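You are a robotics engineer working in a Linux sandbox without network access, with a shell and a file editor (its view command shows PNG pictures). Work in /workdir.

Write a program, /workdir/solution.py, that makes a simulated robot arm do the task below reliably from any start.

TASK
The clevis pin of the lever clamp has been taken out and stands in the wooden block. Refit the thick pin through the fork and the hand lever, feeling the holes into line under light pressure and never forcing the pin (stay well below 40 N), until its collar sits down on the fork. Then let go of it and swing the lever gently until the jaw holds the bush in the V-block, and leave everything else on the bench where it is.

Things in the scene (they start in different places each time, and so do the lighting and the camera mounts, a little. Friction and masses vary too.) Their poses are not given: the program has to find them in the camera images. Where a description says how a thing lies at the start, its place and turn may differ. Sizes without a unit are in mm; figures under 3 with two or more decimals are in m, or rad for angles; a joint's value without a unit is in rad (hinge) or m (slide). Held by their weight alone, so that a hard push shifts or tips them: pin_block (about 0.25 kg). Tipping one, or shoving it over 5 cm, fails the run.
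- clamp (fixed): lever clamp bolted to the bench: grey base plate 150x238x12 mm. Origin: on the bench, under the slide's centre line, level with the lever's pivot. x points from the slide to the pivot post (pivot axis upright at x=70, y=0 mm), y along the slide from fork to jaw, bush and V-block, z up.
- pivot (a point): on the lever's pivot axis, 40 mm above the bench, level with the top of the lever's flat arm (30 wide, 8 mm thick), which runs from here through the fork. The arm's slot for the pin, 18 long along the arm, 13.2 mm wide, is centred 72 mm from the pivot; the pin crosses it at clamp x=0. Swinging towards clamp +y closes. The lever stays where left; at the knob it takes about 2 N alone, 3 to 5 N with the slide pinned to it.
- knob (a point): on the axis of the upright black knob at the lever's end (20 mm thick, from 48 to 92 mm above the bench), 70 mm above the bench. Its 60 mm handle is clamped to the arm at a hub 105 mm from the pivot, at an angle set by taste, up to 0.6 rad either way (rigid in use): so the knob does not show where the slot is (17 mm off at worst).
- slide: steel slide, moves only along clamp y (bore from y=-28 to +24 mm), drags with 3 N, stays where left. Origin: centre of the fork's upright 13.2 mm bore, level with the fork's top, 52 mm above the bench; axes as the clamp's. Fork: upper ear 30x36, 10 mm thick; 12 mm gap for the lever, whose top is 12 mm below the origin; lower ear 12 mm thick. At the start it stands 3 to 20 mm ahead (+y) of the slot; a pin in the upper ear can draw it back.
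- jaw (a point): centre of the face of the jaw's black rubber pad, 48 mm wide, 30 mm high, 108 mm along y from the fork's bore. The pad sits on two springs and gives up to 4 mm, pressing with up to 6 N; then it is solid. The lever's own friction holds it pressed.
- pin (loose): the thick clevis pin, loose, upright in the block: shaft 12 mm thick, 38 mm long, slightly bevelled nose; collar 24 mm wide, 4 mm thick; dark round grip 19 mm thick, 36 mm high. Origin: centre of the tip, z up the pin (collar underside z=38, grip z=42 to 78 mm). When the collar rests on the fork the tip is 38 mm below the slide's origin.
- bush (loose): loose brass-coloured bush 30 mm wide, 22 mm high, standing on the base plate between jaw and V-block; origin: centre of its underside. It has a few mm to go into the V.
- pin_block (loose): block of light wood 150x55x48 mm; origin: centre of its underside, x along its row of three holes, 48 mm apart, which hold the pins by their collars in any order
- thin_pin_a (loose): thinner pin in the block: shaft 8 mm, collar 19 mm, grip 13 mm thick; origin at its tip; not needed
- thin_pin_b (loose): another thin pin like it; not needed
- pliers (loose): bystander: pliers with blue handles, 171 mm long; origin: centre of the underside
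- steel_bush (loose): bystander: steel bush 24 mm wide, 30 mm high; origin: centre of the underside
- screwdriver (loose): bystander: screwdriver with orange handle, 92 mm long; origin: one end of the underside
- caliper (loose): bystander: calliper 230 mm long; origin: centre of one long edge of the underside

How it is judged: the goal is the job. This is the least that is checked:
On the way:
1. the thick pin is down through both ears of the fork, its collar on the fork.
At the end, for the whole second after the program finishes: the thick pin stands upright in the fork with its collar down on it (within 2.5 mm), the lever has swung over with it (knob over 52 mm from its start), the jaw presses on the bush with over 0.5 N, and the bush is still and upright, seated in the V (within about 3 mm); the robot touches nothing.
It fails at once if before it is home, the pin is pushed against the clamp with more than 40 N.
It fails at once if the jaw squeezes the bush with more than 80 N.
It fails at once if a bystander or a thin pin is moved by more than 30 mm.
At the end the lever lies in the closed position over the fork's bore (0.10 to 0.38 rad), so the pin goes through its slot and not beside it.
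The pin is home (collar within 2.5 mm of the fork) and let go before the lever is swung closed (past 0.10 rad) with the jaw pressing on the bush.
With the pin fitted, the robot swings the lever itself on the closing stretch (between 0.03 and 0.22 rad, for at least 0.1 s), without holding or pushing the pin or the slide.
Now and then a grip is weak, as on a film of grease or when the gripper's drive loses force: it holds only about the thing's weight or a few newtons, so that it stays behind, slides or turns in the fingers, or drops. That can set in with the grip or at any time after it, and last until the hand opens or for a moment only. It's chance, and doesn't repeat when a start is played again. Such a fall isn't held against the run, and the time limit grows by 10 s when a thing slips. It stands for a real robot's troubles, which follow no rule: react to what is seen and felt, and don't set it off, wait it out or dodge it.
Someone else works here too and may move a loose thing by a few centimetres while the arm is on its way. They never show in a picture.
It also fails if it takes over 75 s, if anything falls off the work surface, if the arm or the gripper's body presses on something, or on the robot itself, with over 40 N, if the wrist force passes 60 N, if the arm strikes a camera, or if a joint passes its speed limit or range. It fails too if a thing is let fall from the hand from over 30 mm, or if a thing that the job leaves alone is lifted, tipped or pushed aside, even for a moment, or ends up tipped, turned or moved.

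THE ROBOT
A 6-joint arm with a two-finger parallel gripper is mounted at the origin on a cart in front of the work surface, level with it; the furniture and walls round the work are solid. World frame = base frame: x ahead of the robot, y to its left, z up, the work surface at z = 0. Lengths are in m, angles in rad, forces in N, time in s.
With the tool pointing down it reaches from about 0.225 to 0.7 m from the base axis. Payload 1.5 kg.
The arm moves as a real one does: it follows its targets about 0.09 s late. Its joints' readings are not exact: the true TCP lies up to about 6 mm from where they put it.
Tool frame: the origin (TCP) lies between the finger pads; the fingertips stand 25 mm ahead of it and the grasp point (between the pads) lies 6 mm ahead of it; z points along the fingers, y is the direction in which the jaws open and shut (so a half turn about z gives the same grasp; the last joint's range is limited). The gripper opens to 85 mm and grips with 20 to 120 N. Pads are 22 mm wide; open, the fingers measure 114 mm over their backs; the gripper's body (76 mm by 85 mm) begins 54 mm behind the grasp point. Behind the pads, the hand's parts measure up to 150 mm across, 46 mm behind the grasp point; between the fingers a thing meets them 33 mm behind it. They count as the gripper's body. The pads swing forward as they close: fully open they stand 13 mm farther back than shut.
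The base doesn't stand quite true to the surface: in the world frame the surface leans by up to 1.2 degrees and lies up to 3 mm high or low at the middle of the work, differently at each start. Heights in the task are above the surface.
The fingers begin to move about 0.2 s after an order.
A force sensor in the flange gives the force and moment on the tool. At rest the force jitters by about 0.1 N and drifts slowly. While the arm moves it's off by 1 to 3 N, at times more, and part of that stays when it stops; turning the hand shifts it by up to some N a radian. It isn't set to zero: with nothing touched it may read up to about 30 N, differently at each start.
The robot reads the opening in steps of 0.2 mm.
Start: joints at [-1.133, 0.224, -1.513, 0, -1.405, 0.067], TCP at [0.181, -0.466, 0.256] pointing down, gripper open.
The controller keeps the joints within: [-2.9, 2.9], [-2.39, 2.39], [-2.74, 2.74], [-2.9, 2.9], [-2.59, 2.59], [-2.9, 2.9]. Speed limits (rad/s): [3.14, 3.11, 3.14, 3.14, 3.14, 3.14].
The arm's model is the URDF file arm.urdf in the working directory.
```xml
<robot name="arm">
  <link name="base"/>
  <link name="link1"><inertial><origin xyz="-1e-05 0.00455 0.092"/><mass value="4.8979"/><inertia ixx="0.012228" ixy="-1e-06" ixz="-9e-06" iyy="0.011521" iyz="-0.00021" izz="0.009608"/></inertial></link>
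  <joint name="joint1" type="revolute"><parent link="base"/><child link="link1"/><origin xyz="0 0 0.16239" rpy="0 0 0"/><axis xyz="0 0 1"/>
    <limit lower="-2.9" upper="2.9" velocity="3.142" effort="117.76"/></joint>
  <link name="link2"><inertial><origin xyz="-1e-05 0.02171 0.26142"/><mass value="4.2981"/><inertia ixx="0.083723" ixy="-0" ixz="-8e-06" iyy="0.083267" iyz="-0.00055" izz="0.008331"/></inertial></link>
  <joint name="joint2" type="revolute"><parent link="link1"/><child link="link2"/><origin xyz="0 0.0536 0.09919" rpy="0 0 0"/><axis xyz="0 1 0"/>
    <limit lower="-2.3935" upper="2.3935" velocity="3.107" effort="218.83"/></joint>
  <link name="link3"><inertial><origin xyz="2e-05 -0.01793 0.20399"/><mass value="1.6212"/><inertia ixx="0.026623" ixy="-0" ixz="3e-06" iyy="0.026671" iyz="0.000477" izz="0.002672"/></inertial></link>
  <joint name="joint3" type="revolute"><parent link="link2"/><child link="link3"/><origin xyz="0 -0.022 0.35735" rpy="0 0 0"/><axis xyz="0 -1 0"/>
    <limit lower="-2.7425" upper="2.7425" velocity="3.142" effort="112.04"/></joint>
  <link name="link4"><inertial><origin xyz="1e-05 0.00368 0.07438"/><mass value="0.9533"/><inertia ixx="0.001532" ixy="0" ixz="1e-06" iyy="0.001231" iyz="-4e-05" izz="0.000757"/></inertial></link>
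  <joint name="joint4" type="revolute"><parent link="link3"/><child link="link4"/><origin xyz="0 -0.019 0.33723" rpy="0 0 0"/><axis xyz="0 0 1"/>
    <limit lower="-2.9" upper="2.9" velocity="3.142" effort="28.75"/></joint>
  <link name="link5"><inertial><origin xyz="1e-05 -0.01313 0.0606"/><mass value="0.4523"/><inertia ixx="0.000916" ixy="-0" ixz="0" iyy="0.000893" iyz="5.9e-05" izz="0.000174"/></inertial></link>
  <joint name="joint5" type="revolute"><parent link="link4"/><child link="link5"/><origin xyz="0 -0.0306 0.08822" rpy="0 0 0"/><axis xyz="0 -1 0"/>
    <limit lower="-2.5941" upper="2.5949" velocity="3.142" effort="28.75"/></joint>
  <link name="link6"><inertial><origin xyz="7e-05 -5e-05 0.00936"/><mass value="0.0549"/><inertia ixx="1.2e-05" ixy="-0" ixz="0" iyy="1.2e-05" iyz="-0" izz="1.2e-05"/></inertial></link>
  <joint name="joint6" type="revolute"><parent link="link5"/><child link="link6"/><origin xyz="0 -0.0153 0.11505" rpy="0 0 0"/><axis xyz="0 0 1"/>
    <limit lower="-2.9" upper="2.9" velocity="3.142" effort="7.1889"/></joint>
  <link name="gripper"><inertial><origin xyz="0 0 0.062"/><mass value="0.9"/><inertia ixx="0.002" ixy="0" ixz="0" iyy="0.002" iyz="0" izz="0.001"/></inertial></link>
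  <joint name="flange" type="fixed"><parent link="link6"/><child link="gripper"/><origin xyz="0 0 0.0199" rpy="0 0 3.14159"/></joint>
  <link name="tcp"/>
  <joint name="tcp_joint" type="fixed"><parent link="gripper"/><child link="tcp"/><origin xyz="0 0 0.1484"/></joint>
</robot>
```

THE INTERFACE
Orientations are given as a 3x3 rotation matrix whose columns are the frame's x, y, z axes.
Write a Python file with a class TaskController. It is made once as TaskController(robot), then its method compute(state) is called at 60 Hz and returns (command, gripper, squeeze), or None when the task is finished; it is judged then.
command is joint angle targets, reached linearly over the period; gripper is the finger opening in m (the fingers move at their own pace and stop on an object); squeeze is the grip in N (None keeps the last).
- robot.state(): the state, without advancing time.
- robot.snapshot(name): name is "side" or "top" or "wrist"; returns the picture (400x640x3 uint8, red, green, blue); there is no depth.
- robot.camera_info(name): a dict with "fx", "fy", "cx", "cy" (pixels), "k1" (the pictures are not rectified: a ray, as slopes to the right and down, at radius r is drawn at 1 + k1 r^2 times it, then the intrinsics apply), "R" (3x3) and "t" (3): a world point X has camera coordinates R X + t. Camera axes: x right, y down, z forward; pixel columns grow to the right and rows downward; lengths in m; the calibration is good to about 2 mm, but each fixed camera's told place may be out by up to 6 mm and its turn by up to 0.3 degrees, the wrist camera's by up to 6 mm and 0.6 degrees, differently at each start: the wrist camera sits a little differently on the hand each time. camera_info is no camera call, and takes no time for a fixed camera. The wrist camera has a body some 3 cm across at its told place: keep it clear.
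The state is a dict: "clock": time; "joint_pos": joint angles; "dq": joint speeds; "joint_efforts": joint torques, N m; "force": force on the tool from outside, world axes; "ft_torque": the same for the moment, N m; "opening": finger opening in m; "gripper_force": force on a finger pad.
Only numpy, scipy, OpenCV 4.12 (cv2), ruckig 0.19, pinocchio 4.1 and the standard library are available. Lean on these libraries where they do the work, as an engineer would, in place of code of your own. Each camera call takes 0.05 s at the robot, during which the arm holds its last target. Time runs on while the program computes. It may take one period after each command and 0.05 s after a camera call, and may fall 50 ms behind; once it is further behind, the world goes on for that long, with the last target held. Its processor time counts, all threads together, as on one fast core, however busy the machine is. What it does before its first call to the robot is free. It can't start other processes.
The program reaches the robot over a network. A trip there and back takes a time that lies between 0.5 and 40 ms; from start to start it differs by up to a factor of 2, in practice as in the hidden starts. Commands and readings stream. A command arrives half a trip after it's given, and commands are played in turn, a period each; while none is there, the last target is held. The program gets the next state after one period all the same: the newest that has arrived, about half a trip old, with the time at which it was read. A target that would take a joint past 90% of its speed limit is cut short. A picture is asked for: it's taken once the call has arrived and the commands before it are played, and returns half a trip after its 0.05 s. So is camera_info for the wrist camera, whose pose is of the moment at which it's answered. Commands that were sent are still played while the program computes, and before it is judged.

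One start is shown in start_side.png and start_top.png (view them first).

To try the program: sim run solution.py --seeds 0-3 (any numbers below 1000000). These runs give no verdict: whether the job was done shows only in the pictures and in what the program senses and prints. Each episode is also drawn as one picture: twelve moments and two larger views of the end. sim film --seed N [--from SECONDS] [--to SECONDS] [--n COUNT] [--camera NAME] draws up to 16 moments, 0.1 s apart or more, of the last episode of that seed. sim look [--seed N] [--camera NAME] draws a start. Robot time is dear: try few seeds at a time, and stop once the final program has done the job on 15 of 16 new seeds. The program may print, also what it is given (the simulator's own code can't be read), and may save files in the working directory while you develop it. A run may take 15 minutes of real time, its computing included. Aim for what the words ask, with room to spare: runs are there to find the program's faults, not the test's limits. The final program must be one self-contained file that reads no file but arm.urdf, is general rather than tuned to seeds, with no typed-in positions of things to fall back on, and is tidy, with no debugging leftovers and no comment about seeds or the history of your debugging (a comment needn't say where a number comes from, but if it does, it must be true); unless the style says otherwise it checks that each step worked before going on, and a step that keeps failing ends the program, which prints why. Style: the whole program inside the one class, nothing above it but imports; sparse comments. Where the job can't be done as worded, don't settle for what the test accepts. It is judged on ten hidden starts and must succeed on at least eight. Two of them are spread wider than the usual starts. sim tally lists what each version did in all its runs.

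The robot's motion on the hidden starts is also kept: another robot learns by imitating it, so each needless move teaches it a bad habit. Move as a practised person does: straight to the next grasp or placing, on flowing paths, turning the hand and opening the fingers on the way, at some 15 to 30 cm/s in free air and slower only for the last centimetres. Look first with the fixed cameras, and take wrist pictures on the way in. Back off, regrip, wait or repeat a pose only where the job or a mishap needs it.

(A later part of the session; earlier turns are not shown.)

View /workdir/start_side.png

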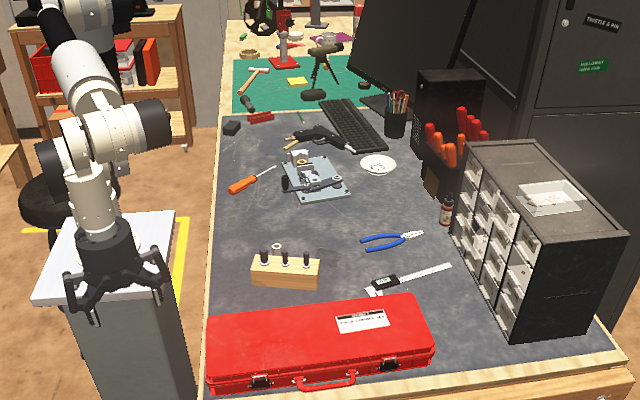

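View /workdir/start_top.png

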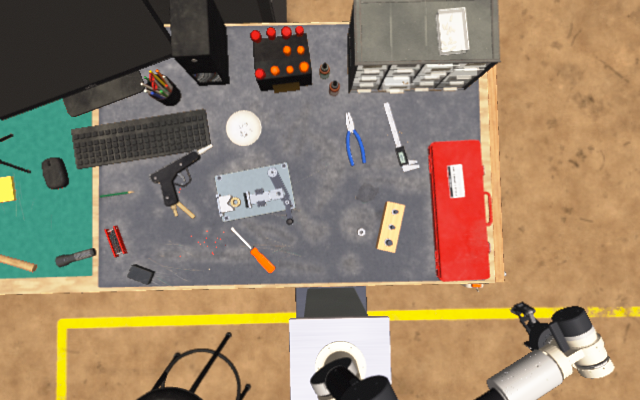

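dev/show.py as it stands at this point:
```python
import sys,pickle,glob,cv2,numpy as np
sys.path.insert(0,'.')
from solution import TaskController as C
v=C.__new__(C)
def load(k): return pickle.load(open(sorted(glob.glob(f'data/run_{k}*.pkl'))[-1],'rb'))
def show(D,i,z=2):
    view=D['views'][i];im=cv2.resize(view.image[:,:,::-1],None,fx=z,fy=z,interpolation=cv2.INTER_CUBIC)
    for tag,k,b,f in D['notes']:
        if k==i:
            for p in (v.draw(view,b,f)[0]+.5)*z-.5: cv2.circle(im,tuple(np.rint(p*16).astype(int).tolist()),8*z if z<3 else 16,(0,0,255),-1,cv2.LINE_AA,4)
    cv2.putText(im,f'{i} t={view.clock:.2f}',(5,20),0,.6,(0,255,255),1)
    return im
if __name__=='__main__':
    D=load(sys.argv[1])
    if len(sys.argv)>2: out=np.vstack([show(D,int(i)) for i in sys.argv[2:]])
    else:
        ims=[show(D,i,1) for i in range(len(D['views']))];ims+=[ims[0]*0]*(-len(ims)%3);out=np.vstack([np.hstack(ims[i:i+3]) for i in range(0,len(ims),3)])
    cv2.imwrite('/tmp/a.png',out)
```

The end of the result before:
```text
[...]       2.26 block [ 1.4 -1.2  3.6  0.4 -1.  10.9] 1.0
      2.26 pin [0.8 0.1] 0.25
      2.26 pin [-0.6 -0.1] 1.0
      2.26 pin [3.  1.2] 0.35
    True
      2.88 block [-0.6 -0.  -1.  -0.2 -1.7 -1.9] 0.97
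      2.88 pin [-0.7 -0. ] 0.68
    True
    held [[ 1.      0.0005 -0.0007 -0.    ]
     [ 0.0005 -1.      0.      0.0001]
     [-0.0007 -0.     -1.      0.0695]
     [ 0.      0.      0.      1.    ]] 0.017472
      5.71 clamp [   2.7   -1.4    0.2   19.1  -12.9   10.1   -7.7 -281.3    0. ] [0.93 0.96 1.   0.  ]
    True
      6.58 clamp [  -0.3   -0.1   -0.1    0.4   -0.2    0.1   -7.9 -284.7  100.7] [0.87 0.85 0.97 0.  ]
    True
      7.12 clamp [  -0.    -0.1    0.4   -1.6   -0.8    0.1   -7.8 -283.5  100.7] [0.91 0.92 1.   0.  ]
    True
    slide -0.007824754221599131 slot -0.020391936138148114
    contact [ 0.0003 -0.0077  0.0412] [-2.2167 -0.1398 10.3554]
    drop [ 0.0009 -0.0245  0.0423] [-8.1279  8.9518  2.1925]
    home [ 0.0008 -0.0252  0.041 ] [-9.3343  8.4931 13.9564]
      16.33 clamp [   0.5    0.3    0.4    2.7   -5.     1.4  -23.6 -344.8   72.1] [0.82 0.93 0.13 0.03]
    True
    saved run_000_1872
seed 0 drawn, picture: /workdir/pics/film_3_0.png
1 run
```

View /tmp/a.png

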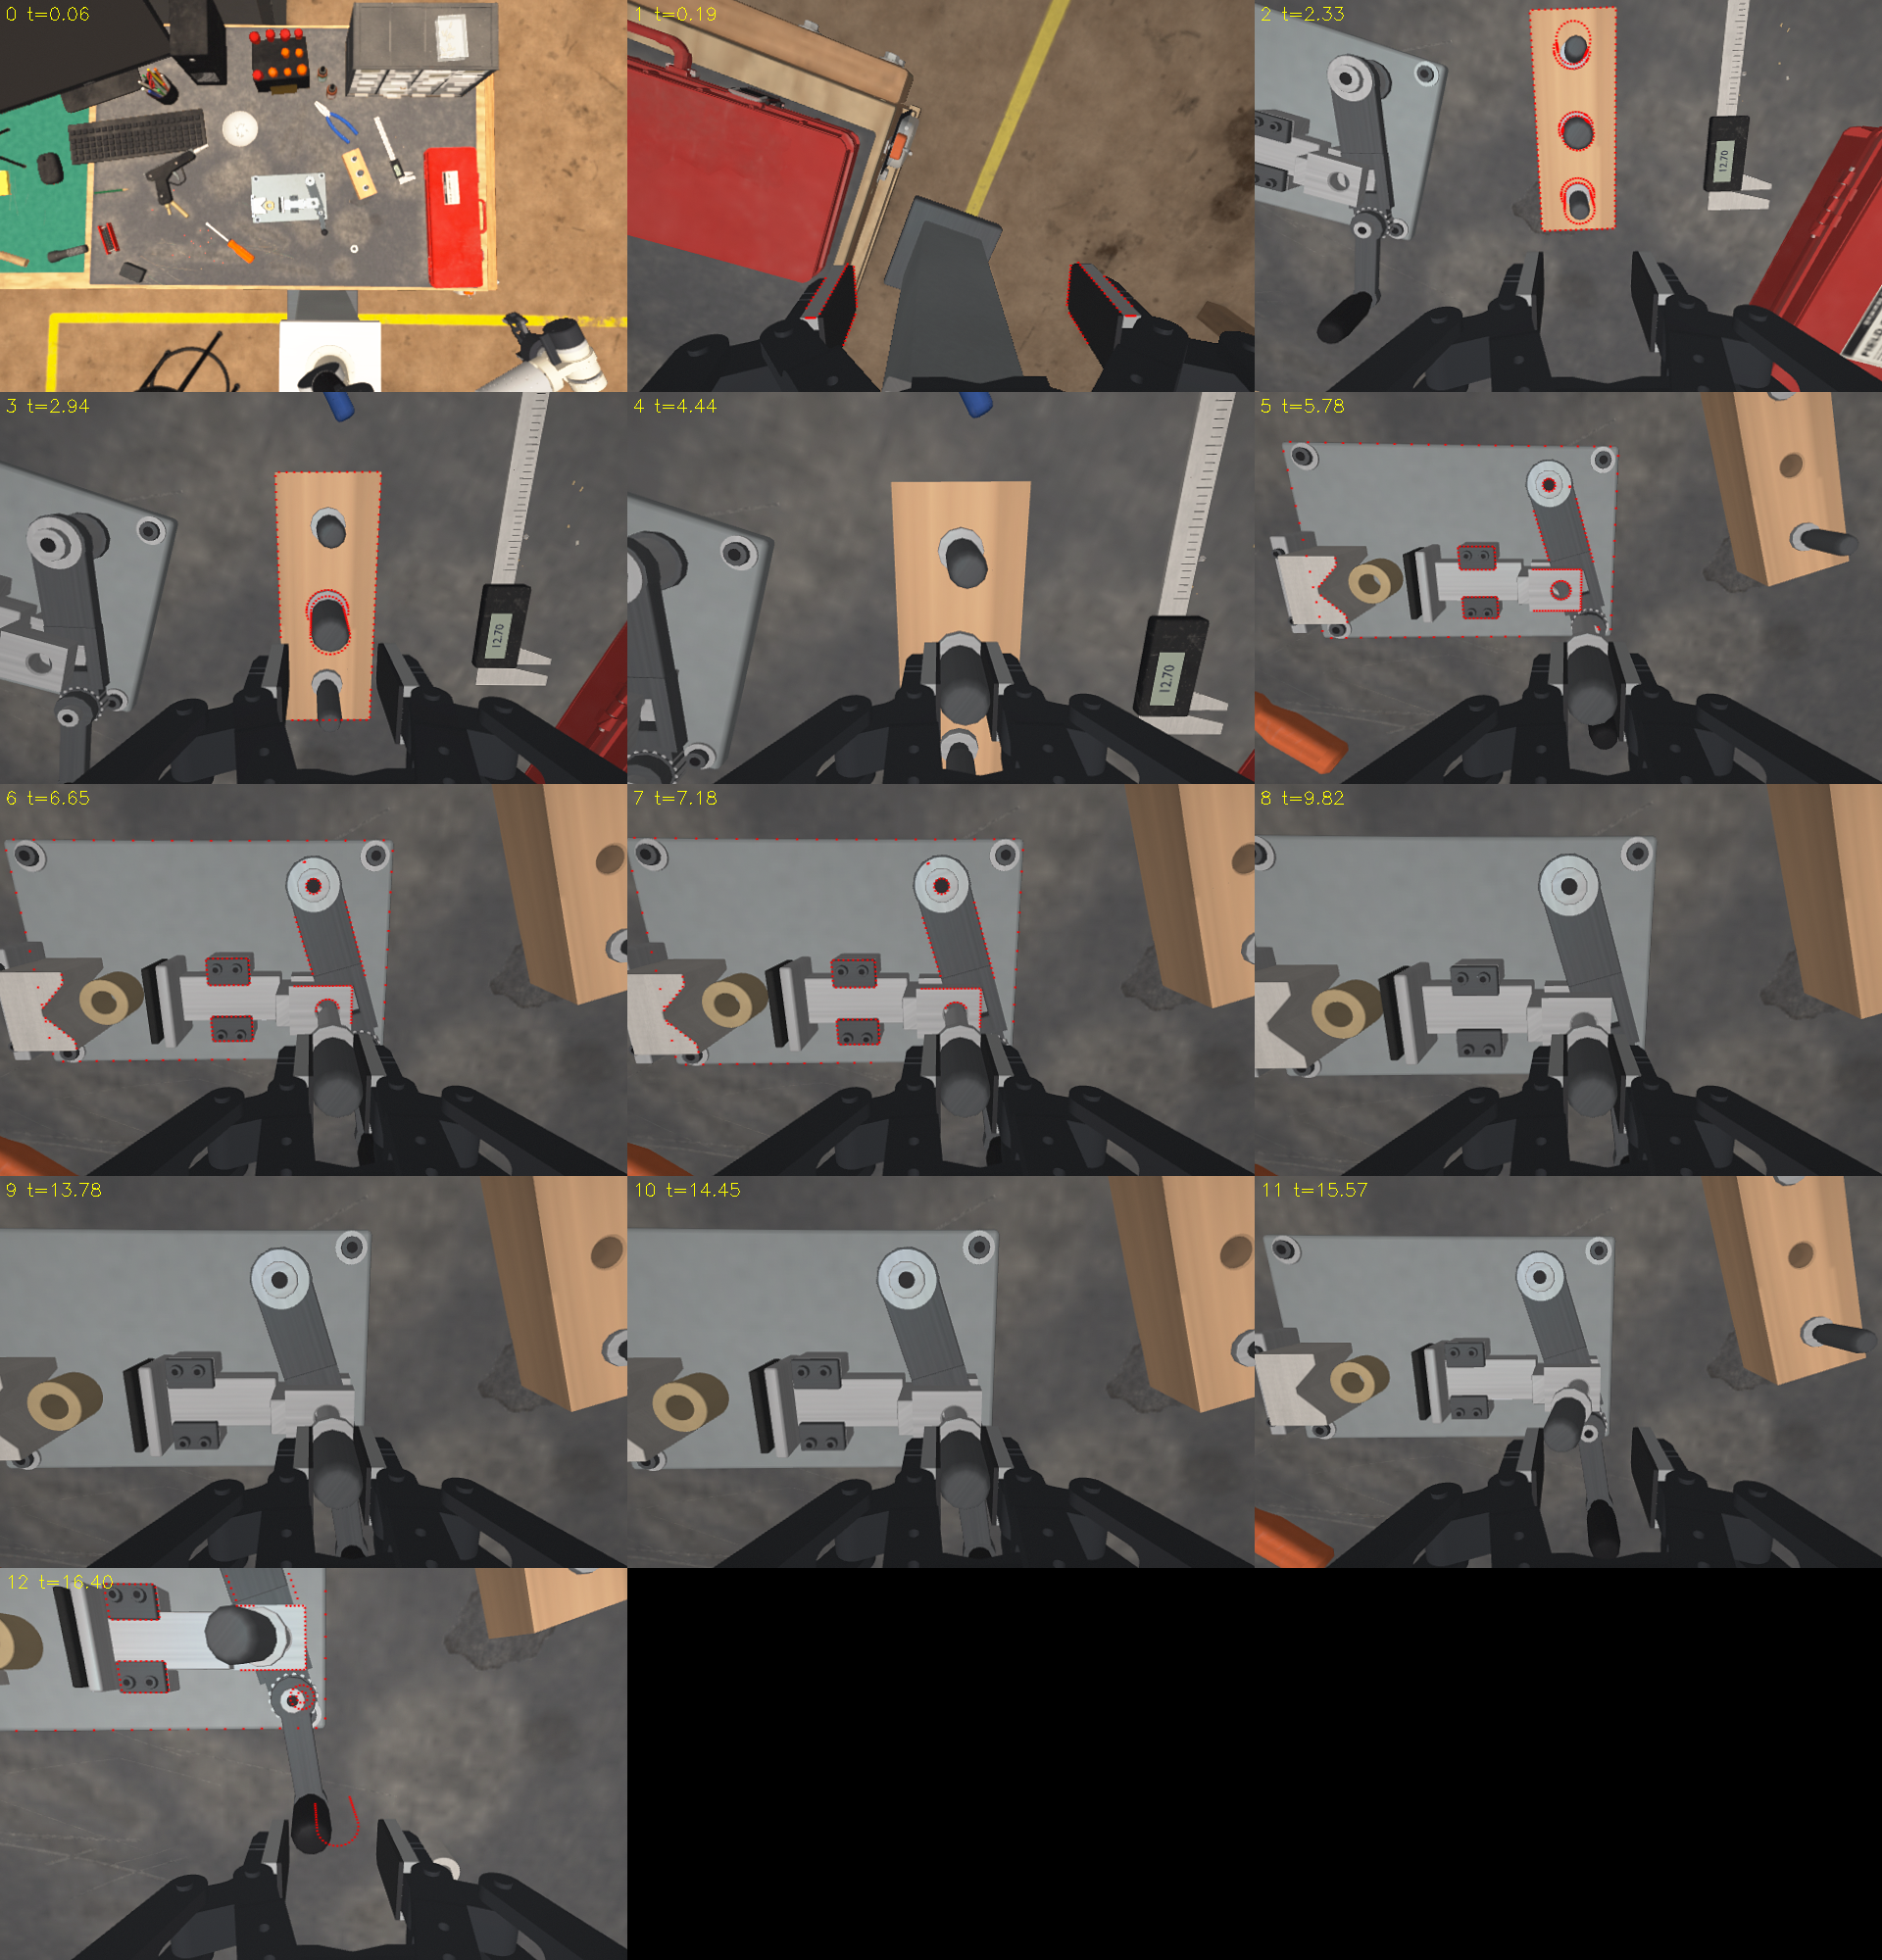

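```bash
cd /workdir; cat > dev/tr.py <<'E'
import sys;sys.path.insert(0,'dev')
from show import *
np.set_printoptions(precision=2,suppress=True,linewidth=200,floatmode='fixed',sign=' ')
D=load(sys.argv[1]);a,b,n=float(sys.argv[2]),float(sys.argv[3]),int(sys.argv[4])
for l in [l for l in D['log'] if a<l['st']['clock']<b][::n]:
    Ci=np.linalg.inv(l['clamp']);h=l['held'] if l['held'] is not None else v.pose(z=.0695)
    print(f"{l['st']['clock']:.2f}",'tip',(Ci@l['hand']@h)[:3,3]*1e3,'cmd',(Ci@v.hand_at(l['plan'])@h)[:3,3]*1e3,'F',Ci[:3,:3]@l['f'],'M',Ci[:3,:3]@l['st']['ft_torque'],f"{l['st']['opening']*1e3:.1f} {l['st']['gripper_force']:.0f}")
E
python3 dev/tr.py 000 3.0 14.5 6; python3 - <<'E'
import sys;sys.path.insert(0,'dev')
from show import *
D=load('000')
cv2.imwrite('/tmp/a.png',np.vstack([np.hstack([show(D,i,4)[720:1480,1160:1560] for i in r]) for r in ((3,4,5,6),(7,8,9,11))]))
E
```

View /tmp/a.png

```text
3.01 tip [  84.83 -159.58   55.06] cmd [  86.95 -159.33   56.20] F [-0.93 -0.43  1.41] M [ 0.07  0.01  0.01] 38.0 0
3.11 tip [  85.68 -159.62   55.06] cmd [  86.84 -159.35   50.37] F [-0.67  0.32  0.94] M [ 0.07  0.03  0.01] 38.0 0
3.21 tip [  89.59 -160.19   54.84] cmd [  86.74 -159.37   38.76] F [-1.50 -0.63  1.87] M [ 0.07  0.02  0.02] 38.0 0
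3.31 tip [  90.98 -160.38   45.98] cmd [  86.63 -159.39   26.77] F [-0.52 -0.66  1.61] M [ 0.06  0.03  0.02] 38.0 0
3.41 tip [  88.34 -160.00   30.74] cmd [  86.52 -159.41   15.44] F [-1.89 -0.44  1.44] M [ 0.09  0.04  0.01] 38.0 0
3.51 tip [  86.90 -159.80   17.41] cmd [  86.42 -159.43   10.65] F [-0.53  0.40  0.09] M [ 0.08  0.05 -0.00] 38.0 0
3.61 tip [  85.94 -159.45   10.36] cmd [  86.38 -159.44   10.50] F [-1.06  0.08 -0.04] M [ 0.05  0.01 -0.00] 38.0 0
3.71 tip [  86.18 -159.33    9.81] cmd [  86.38 -159.44   10.50] F [-0.88 -0.42  0.84] M [ 0.07  0.02  0.02] 38.0 0
3.81 tip [  86.25 -159.34    9.83] cmd [  86.38 -159.44   10.50] F [-0.87 -0.32  0.88] M [ 0.06  0.02  0.03] 36.6 0
3.91 tip [  86.26 -159.34    9.83] cmd [  86.38 -159.44   10.50] F [-0.82 -0.20  0.78] M [ 0.05  0.02  0.01] 22.2 0
4.01 tip [  86.37 -159.37    9.97] cmd [  86.38 -159.44   10.50] F [-0.25 -0.24  7.23] M [ 0.08 -0.05  0.01] 17.5 59
4.11 tip [  86.37 -159.37    9.97] cmd [  86.38 -159.44   10.50] F [-0.38 -0.25  7.16] M [ 0.08 -0.04  0.02] 17.5 59
4.21 tip [  86.37 -159.37    9.97] cmd [  86.38 -159.44   10.50] F [-0.49 -0.46  7.15] M [ 0.07 -0.04  0.01] 17.5 59
4.31 tip [  86.37 -159.37    9.97] cmd [  86.38 -159.44   10.50] F [-0.40 -0.37  7.01] M [ 0.09 -0.06 -0.01] 17.5 59
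4.47 tip [  86.37 -159.37    9.97] cmd [  86.38 -159.44   10.71] F [-0.35 -0.28  7.17] M [ 0.08 -0.06  0.01] 17.5 59
4.58 tip [  86.37 -159.37    9.97] cmd [  86.37 -159.44   16.08] F [-0.30 -0.31  7.13] M [ 0.05 -0.04 -0.01] 17.5 59
4.67 tip [  85.86 -159.28   10.70] cmd [  86.34 -159.44   31.91] F [-0.19 -0.65 -1.04] M [ 0.06 -0.06  0.02] 17.5 58
4.78 tip [  81.87 -158.70   21.77] cmd [  86.30 -159.44   51.83] F [-1.37 -0.95 -1.35] M [ 0.06 -0.02 -0.00] 17.5 59
4.88 tip [  83.60 -158.94   43.31] cmd [  86.21 -159.38   71.77] F [-0.30 -1.14 -0.30] M [ 0.07  0.02 -0.01] 17.5 59
4.97 tip [  84.38 -159.05   64.26] cmd [  82.48 -155.31   87.88] F [-0.41 -0.64  0.32] M [ 0.06  0.00  0.02] 17.5 59
5.08 tip [  82.89 -156.72   81.78] cmd [  70.38 -139.97   94.01] F [-1.35 -1.84 -1.73] M [-0.02  0.00  0.01] 17.5 59
5.17 tip [  74.53 -144.11   92.80] cmd [  56.22 -116.61   95.97] F [-1.31 -2.76 -0.61] M [-0.01 -0.05  0.02] 17.5 59
5.28 tip [  57.97 -121.42   94.92] cmd [ 42.11 -92.30  97.83] F [-1.37 -0.98  0.17] M [ 0.09  0.05  0.03] 17.5 59
5.38 tip [ 43.44 -96.56  96.78] cmd [ 27.99 -67.99  99.69] F [-1.92  1.40  0.44] M [ 0.13  0.04 -0.01] 17.5 59
5.47 tip [ 29.52 -71.97  98.91] cmd [ 13.86 -44.08 101.56] F [-2.76  1.31  0.60] M [ 0.14  0.06  0.03] 17.5 59
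5.58 tip [ 15.45 -47.95 100.88] cmd [  0.75 -26.37 103.42] F [-2.61  2.52  1.48] M [ 0.16  0.05  0.03] 17.5 59
5.67 tip [  2.08 -28.85 102.95] cmd [ -4.73 -20.28 105.23] F [-2.54  3.96  0.77] M [ 0.26  0.11  0.01] 17.5 59
5.92 tip [ -6.07 -16.05 106.30] cmd [ -5.76 -16.31 103.96] F [-2.82  2.95  0.17] M [ 0.18  0.07  0.03] 17.5 59
6.02 tip [ -4.71 -15.94 105.76] cmd [ -4.33 -14.24  93.23] F [-3.08  3.47  0.67] M [ 0.16  0.11  0.04] 17.5 59
6.12 tip [ -2.28 -14.50  98.74] cmd [ -2.93 -12.05  78.65] F [-3.44  3.68  1.65] M [ 0.17  0.10  0.05] 17.5 59
6.22 tip [ -1.94 -13.26  83.30] cmd [-1.51 -9.81 66.06] F [-3.85  1.98  0.83] M [ 0.15  0.11  0.01] 17.5 59
6.32 tip [ -1.53 -11.27  69.19] cmd [-0.08 -7.78 62.04] F [-4.51  2.03  0.10] M [ 0.18  0.11  0.04] 17.5 59
6.42 tip [-0.80 -8.98 62.56] cmd [ 0.01 -7.70 61.97] F [-3.90  2.83 -0.81] M [ 0.16  0.10  0.04] 17.5 59
6.52 tip [-0.26 -8.25 62.00] cmd [ 0.01 -7.70 61.97] F [-3.79  2.56  0.32] M [ 0.14  0.11  0.05] 17.5 59
6.68 tip [ 0.14 -7.76 62.07] cmd [ 0.32 -7.57 61.84] F [-3.49  2.47  0.25] M [ 0.16  0.09  0.04] 17.5 59
6.78 tip [ 0.38 -7.65 62.06] cmd [ 0.11 -7.78 58.60] F [-3.96  2.52  0.20] M [ 0.16  0.13  0.06] 17.5 59
6.88 tip [ 1.52 -7.51 60.59] cmd [ 0.01 -7.89 56.97] F [-3.40  2.81  0.99] M [ 0.16  0.08  0.02] 17.5 59
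6.98 tip [ 0.24 -7.58 57.47] cmd [ 0.01 -7.89 56.97] F [-3.76  2.62  0.07] M [ 0.15  0.12  0.03] 17.5 59
7.08 tip [-0.02 -7.61 56.92] cmd [ 0.01 -7.89 56.97] F [-3.42  2.56  0.08] M [ 0.15  0.08  0.04] 17.5 59
7.25 tip [ 0.06 -7.59 56.49] cmd [ 0.06 -7.89 56.11] F [-0.02  0.08  0.05] M [ 0.15  0.11  0.03] 17.5 59
7.35 tip [ 0.16 -7.58 56.49] cmd [ 0.05 -7.94 55.31] F [-0.06  0.19  0.17] M [ 0.16  0.12  0.05] 17.5 59
7.45 tip [ 0.68 -7.55 56.02] cmd [-0.07 -7.99 54.51] F [ 0.15  0.21  0.29] M [ 0.16  0.10  0.05] 17.5 59
7.55 tip [-0.08 -7.65 54.60] cmd [-0.12 -8.04 53.71] F [ 0.38  0.37  0.13] M [ 0.15  0.09  0.03] 17.5 59
7.65 tip [-0.23 -7.68 53.69] cmd [-0.07 -8.07 52.91] F [ 0.21  0.16  0.15] M [ 0.17  0.10  0.02] 17.5 59
7.75 tip [-0.10 -7.68 52.97] cmd [-0.04 -8.10 52.11] F [ 0.19  0.49  0.16] M [ 0.17  0.10  0.03] 17.5 59
7.85 tip [-0.05 -7.70 52.19] cmd [-0.03 -8.12 51.31] F [ 0.30  0.30  0.29] M [ 0.17  0.09  0.03] 17.5 59
7.95 tip [-0.04 -7.71 51.38] cmd [-0.01 -8.15 50.51] F [ 0.34  0.46  0.26] M [ 0.15  0.10  0.04] 17.5 59
8.05 tip [-0.03 -7.73 50.58] cmd [-0.00 -8.17 49.71] F [ 0.17  0.22  0.08] M [ 0.16  0.09  0.04] 17.5 59
8.15 tip [-0.02 -7.75 49.79] cmd [ 0.00 -8.18 48.91] F [ 0.12  0.17  0.21] M [ 0.16  0.09  0.03] 17.5 59
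8.25 tip [-0.01 -7.77 48.99] cmd [ 0.01 -8.20 48.11] F [ 0.12  0.02  0.59] M [ 0.15  0.10  0.04] 17.5 59
8.35 tip [-0.00 -7.79 48.19] cmd [ 0.01 -8.20 47.31] F [-0.10 -0.37  0.72] M [ 0.16  0.11  0.03] 17.5 59
8.45 tip [ 0.00 -7.81 47.39] cmd [ 0.01 -8.21 46.51] F [-0.25  0.01  0.60] M [ 0.17  0.09  0.04] 17.5 59
8.55 tip [ 0.00 -7.83 46.59] cmd [ 0.02 -8.21 45.71] F [ 0.05  0.23  0.24] M [ 0.16  0.11  0.03] 17.5 59
8.65 tip [ 0.01 -7.84 45.79] cmd [ 0.02 -8.21 44.91] F [ 0.06 -0.36 -0.01] M [ 0.17  0.10  0.04] 17.5 59
8.75 tip [ 0.01 -7.86 44.99] cmd [ 0.02 -8.20 44.11] F [ 0.32  0.17  0.38] M [ 0.16  0.10  0.03] 17.5 59
8.85 tip [ 0.01 -7.82 44.19] cmd [ 0.02 -8.20 43.31] F [-0.06  0.13  0.10] M [ 0.14  0.08  0.05] 17.5 59
8.95 tip [-0.03 -7.64 43.36] cmd [ 0.02 -8.23 42.51] F [-0.50  0.04  0.29] M [ 0.14  0.09  0.03] 17.5 59
9.05 tip [-0.02 -7.66 42.56] cmd [ 0.03 -8.26 41.71] F [-0.22 -0.31  0.53] M [ 0.14  0.12  0.02] 17.5 59
9.15 tip [-0.01 -7.67 41.76] cmd [ 0.04 -8.30 40.91] F [-0.02 -0.07  0.40] M [ 0.14  0.09  0.05] 17.5 59
9.25 tip [ 0.10 -7.68 41.19] cmd [ 0.04 -8.32 40.12] F [-0.62  0.23  5.86] M [ 0.19  0.29  0.04] 17.5 59
9.35 tip [ 0.26 -7.68 41.14] cmd [ 0.03 -8.33 40.02] F [-1.55  0.23  9.69] M [ 0.19  0.54  0.05] 17.5 59
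9.45 tip [ 0.29 -7.68 41.13] cmd [ 0.03 -8.33 40.02] F [-1.85  0.15 10.37] M [ 0.18  0.59  0.03] 17.5 59
9.55 tip [ 0.30 -7.68 41.13] cmd [ 0.03 -8.33 40.02] F [-1.89  0.17 10.38] M [ 0.17  0.60  0.03] 17.5 60
9.65 tip [ 0.30 -7.68 41.13] cmd [ 0.03 -8.33 40.02] F [-1.96  0.18 10.45] M [ 0.18  0.59  0.03] 17.5 60
9.75 tip [ 0.30 -7.68 41.13] cmd [ 0.03 -8.34 40.02] F [-2.08  0.18 10.38] M [ 0.17  0.61  0.04] 17.5 60
9.92 tip [ 0.32 -7.75 41.14] cmd [-0.02 -8.79 40.56] F [-1.73  1.06 10.16] M [ 0.36  0.45  0.03] 17.5 60
10.02 tip [ 0.35 -8.10 41.14] cmd [-0.08 -9.29 41.10] F [-1.18  2.46  9.74] M [ 0.75  0.37  0.04] 17.5 60
10.12 tip [ 0.34 -8.27 41.14] cmd [-0.15 -9.79 41.66] F [-1.24  3.22 10.41] M [ 0.92  0.44  0.03] 17.5 60
10.22 tip [ 0.33 -8.38 41.12] cmd [ -0.22 -10.29  42.28] F [-1.56  4.38 11.17] M [ 1.15  0.47  0.04] 17.5 60
10.32 tip [ 0.32 -8.49 41.11] cmd [ -0.28 -10.79  42.98] F [-1.65  5.08 12.02] M [ 1.34  0.51  0.02] 17.5 60
10.42 tip [ 0.31 -8.81 41.11] cmd [ -0.34 -11.29  43.72] F [-2.07  5.63 12.40] M [ 1.40  0.58  0.02] 17.5 60
10.52 tip [ 0.33 -9.30 41.11] cmd [ -0.40 -11.79  44.46] F [-2.04  5.62 12.11] M [ 1.40  0.64  0.03] 17.5 60
10.62 tip [ 0.34 -9.82 41.12] cmd [ -0.46 -12.29  45.18] F [-2.02  5.43 11.97] M [ 1.37  0.65  0.01] 17.5 60
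10.72 tip [  0.09 -10.38  41.13] cmd [ -0.50 -12.79  45.86] F [-0.52  5.26 10.91] M [ 1.33  0.33  0.02] 17.5 60
10.82 tip [ -0.21 -11.05  41.27] cmd [ -0.49 -13.29  46.17] F [-0.31  3.76  3.09] M [ 1.00  0.13  0.02] 17.5 59
10.92 tip [ -0.80 -11.93  41.80] cmd [ -0.38 -13.79  45.98] F [ 1.58  3.29 -0.74] M [ 0.87 -0.19  0.03] 17.5 59
11.02 tip [ -0.92 -12.72  42.90] cmd [ -0.20 -14.29  45.67] F [ 1.96  3.26 -1.11] M [ 0.85 -0.29  0.02] 17.5 59
11.12 tip [ -0.99 -13.38  43.54] cmd [ -0.01 -14.79  45.35] F [ 1.72  2.97 -1.17] M [ 0.83 -0.33  0.03] 17.5 59
11.22 tip [ -1.05 -13.97  43.66] cmd [  0.20 -15.29  45.01] F [ 1.94  3.54 -1.53] M [ 0.85 -0.40  0.04] 17.5 59
11.32 tip [ -1.08 -14.52  43.67] cmd [  0.41 -15.79  44.68] F [ 2.03  3.13 -1.14] M [ 0.86 -0.43  0.04] 17.5 59
11.42 tip [ -1.01 -15.04  43.78] cmd [  0.63 -16.29  44.34] F [ 1.63  3.04 -1.33] M [ 0.84 -0.30  0.02] 17.5 59
11.52 tip [ -0.56 -15.82  44.39] cmd [  0.79 -16.79  43.99] F [ 0.16  3.36 -1.39] M [ 0.87  0.06  0.03] 17.5 59
11.62 tip [ -0.21 -16.44  44.69] cmd [  0.86 -17.29  43.68] F [-1.08  3.49 -0.89] M [ 0.87  0.29  0.03] 17.5 59
11.72 tip [ -0.03 -17.02  44.82] cmd [  0.89 -17.79  43.39] F [-1.51  3.34 -0.90] M [ 0.86  0.43  0.01] 17.5 59
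11.82 tip [  0.09 -17.58  44.91] cmd [  0.88 -18.29  43.09] F [-1.65  3.42 -0.91] M [ 0.87  0.51  0.02] 17.5 59
11.92 tip [  0.11 -18.18  44.68] cmd [  0.86 -18.79  42.83] F [-1.34  3.32  0.57] M [ 0.86  0.52  0.02] 17.5 59
12.02 tip [ -0.11 -18.76  43.90] cmd [  0.86 -19.29  42.63] F [-0.83  3.20  0.25] M [ 0.86  0.33  0.00] 17.5 59
12.12 tip [ -0.21 -19.30  43.29] cmd [  0.91 -19.79  42.42] F [-0.67  3.33  0.49] M [ 0.87  0.33  0.04] 17.5 59
12.22 tip [  0.08 -19.79  42.82] cmd [  0.92 -20.29  42.23] F [-1.68  3.42  0.81] M [ 0.86  0.54  0.03] 17.5 59
12.32 tip [  0.24 -20.29  42.51] cmd [  0.88 -20.79  42.05] F [-2.67  3.72  0.65] M [ 0.88  0.72  0.03] 17.5 59
12.42 tip [  0.39 -20.77  42.34] cmd [  0.82 -21.29  41.89] F [-3.87  3.80  0.96] M [ 0.85  0.93  0.04] 17.5 59
12.52 tip [  0.54 -21.26  42.27] cmd [  0.73 -21.79  41.74] F [-4.16  3.78  1.09] M [ 0.89  1.11  0.01] 17.5 59
12.62 tip [  0.57 -21.76  42.26] cmd [  0.62 -22.29  41.60] F [-4.38  3.74  1.33] M [ 0.86  1.17  0.03] 17.5 59
12.72 tip [  0.61 -22.25  42.27] cmd [  0.50 -22.79  41.45] F [-4.91  3.59  0.88] M [ 0.87  1.24  0.02] 17.5 59
12.82 tip [  0.66 -22.74  42.27] cmd [  0.38 -23.29  41.30] F [-5.18  3.78  0.89] M [ 0.89  1.34  0.01] 17.5 59
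12.92 tip [  0.70 -23.23  42.27] cmd [  0.25 -23.79  41.14] F [-5.51  3.62  0.90] M [ 0.86  1.40  0.03] 17.5 59
13.02 tip [  0.75 -23.60  42.27] cmd [  0.10 -24.29  40.98] F [-5.73  5.20  1.20] M [ 1.33  1.53  0.03] 17.5 59
13.12 tip [  0.80 -23.72  42.28] cmd [ -0.05 -24.79  40.87] F [-6.26  7.00  1.64] M [ 1.66  1.60  0.01] 17.5 59
13.22 tip [  0.84 -23.86  42.27] cmd [ -0.21 -25.29  40.79] F [-6.71  8.55  2.13] M [ 2.04  1.68  0.01] 17.5 59
13.32 tip [  0.87 -24.06  42.28] cmd [ -0.38 -25.79  40.71] F [-7.00  9.07  1.83] M [ 2.21  1.75  0.02] 17.5 59
13.42 tip [  0.90 -24.46  42.28] cmd [ -0.55 -26.28  40.64] F [-7.53  9.47  2.13] M [ 2.21  1.83  0.02] 17.5 59
13.52 tip [  0.92 -24.92  42.28] cmd [ -0.57 -26.32  40.64] F [-7.90  9.58  2.16] M [ 2.20  1.88  0.03] 17.5 59
13.62 tip [  0.93 -25.09  42.29] cmd [ -0.57 -26.32  40.64] F [-7.91  9.36  2.07] M [ 2.19  1.89  0.03] 17.5 59
13.72 tip [  0.93 -25.09  42.29] cmd [ -0.57 -26.31  40.63] F [-7.85  9.35  2.04] M [ 2.21  1.88  0.02] 17.5 59
13.88 tip [  0.93 -25.09  42.28] cmd [ -0.91 -25.92  39.93] F [-7.78  9.29  2.10] M [ 2.18  1.88  0.03] 17.5 59
13.98 tip [  0.75 -25.15  41.68] cmd [ -1.30 -25.48  39.13] F [-7.63  8.49  2.86] M [ 2.01  1.73  0.03] 17.5 59
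14.08 tip [  0.75 -25.16  41.20] cmd [ -1.66 -25.04  38.34] F [-7.48  9.21  8.40] M [ 2.11  1.82  0.01] 17.5 60
14.18 tip [  0.83 -25.17  41.00] cmd [ -1.71 -24.99  38.24] F [-8.16  9.43 13.29] M [ 2.14  1.95  0.00] 17.5 60
14.28 tip [  0.86 -25.17  40.94] cmd [ -1.71 -24.99  38.24] F [-8.63  9.24 13.99] M [ 2.14  2.01  0.02] 17.5 60
14.38 tip [  0.86 -25.17  40.94] cmd [ -1.71 -24.99  38.24] F [-8.60  9.30 13.91] M [ 2.14  2.03  0.01] 17.5 60
```

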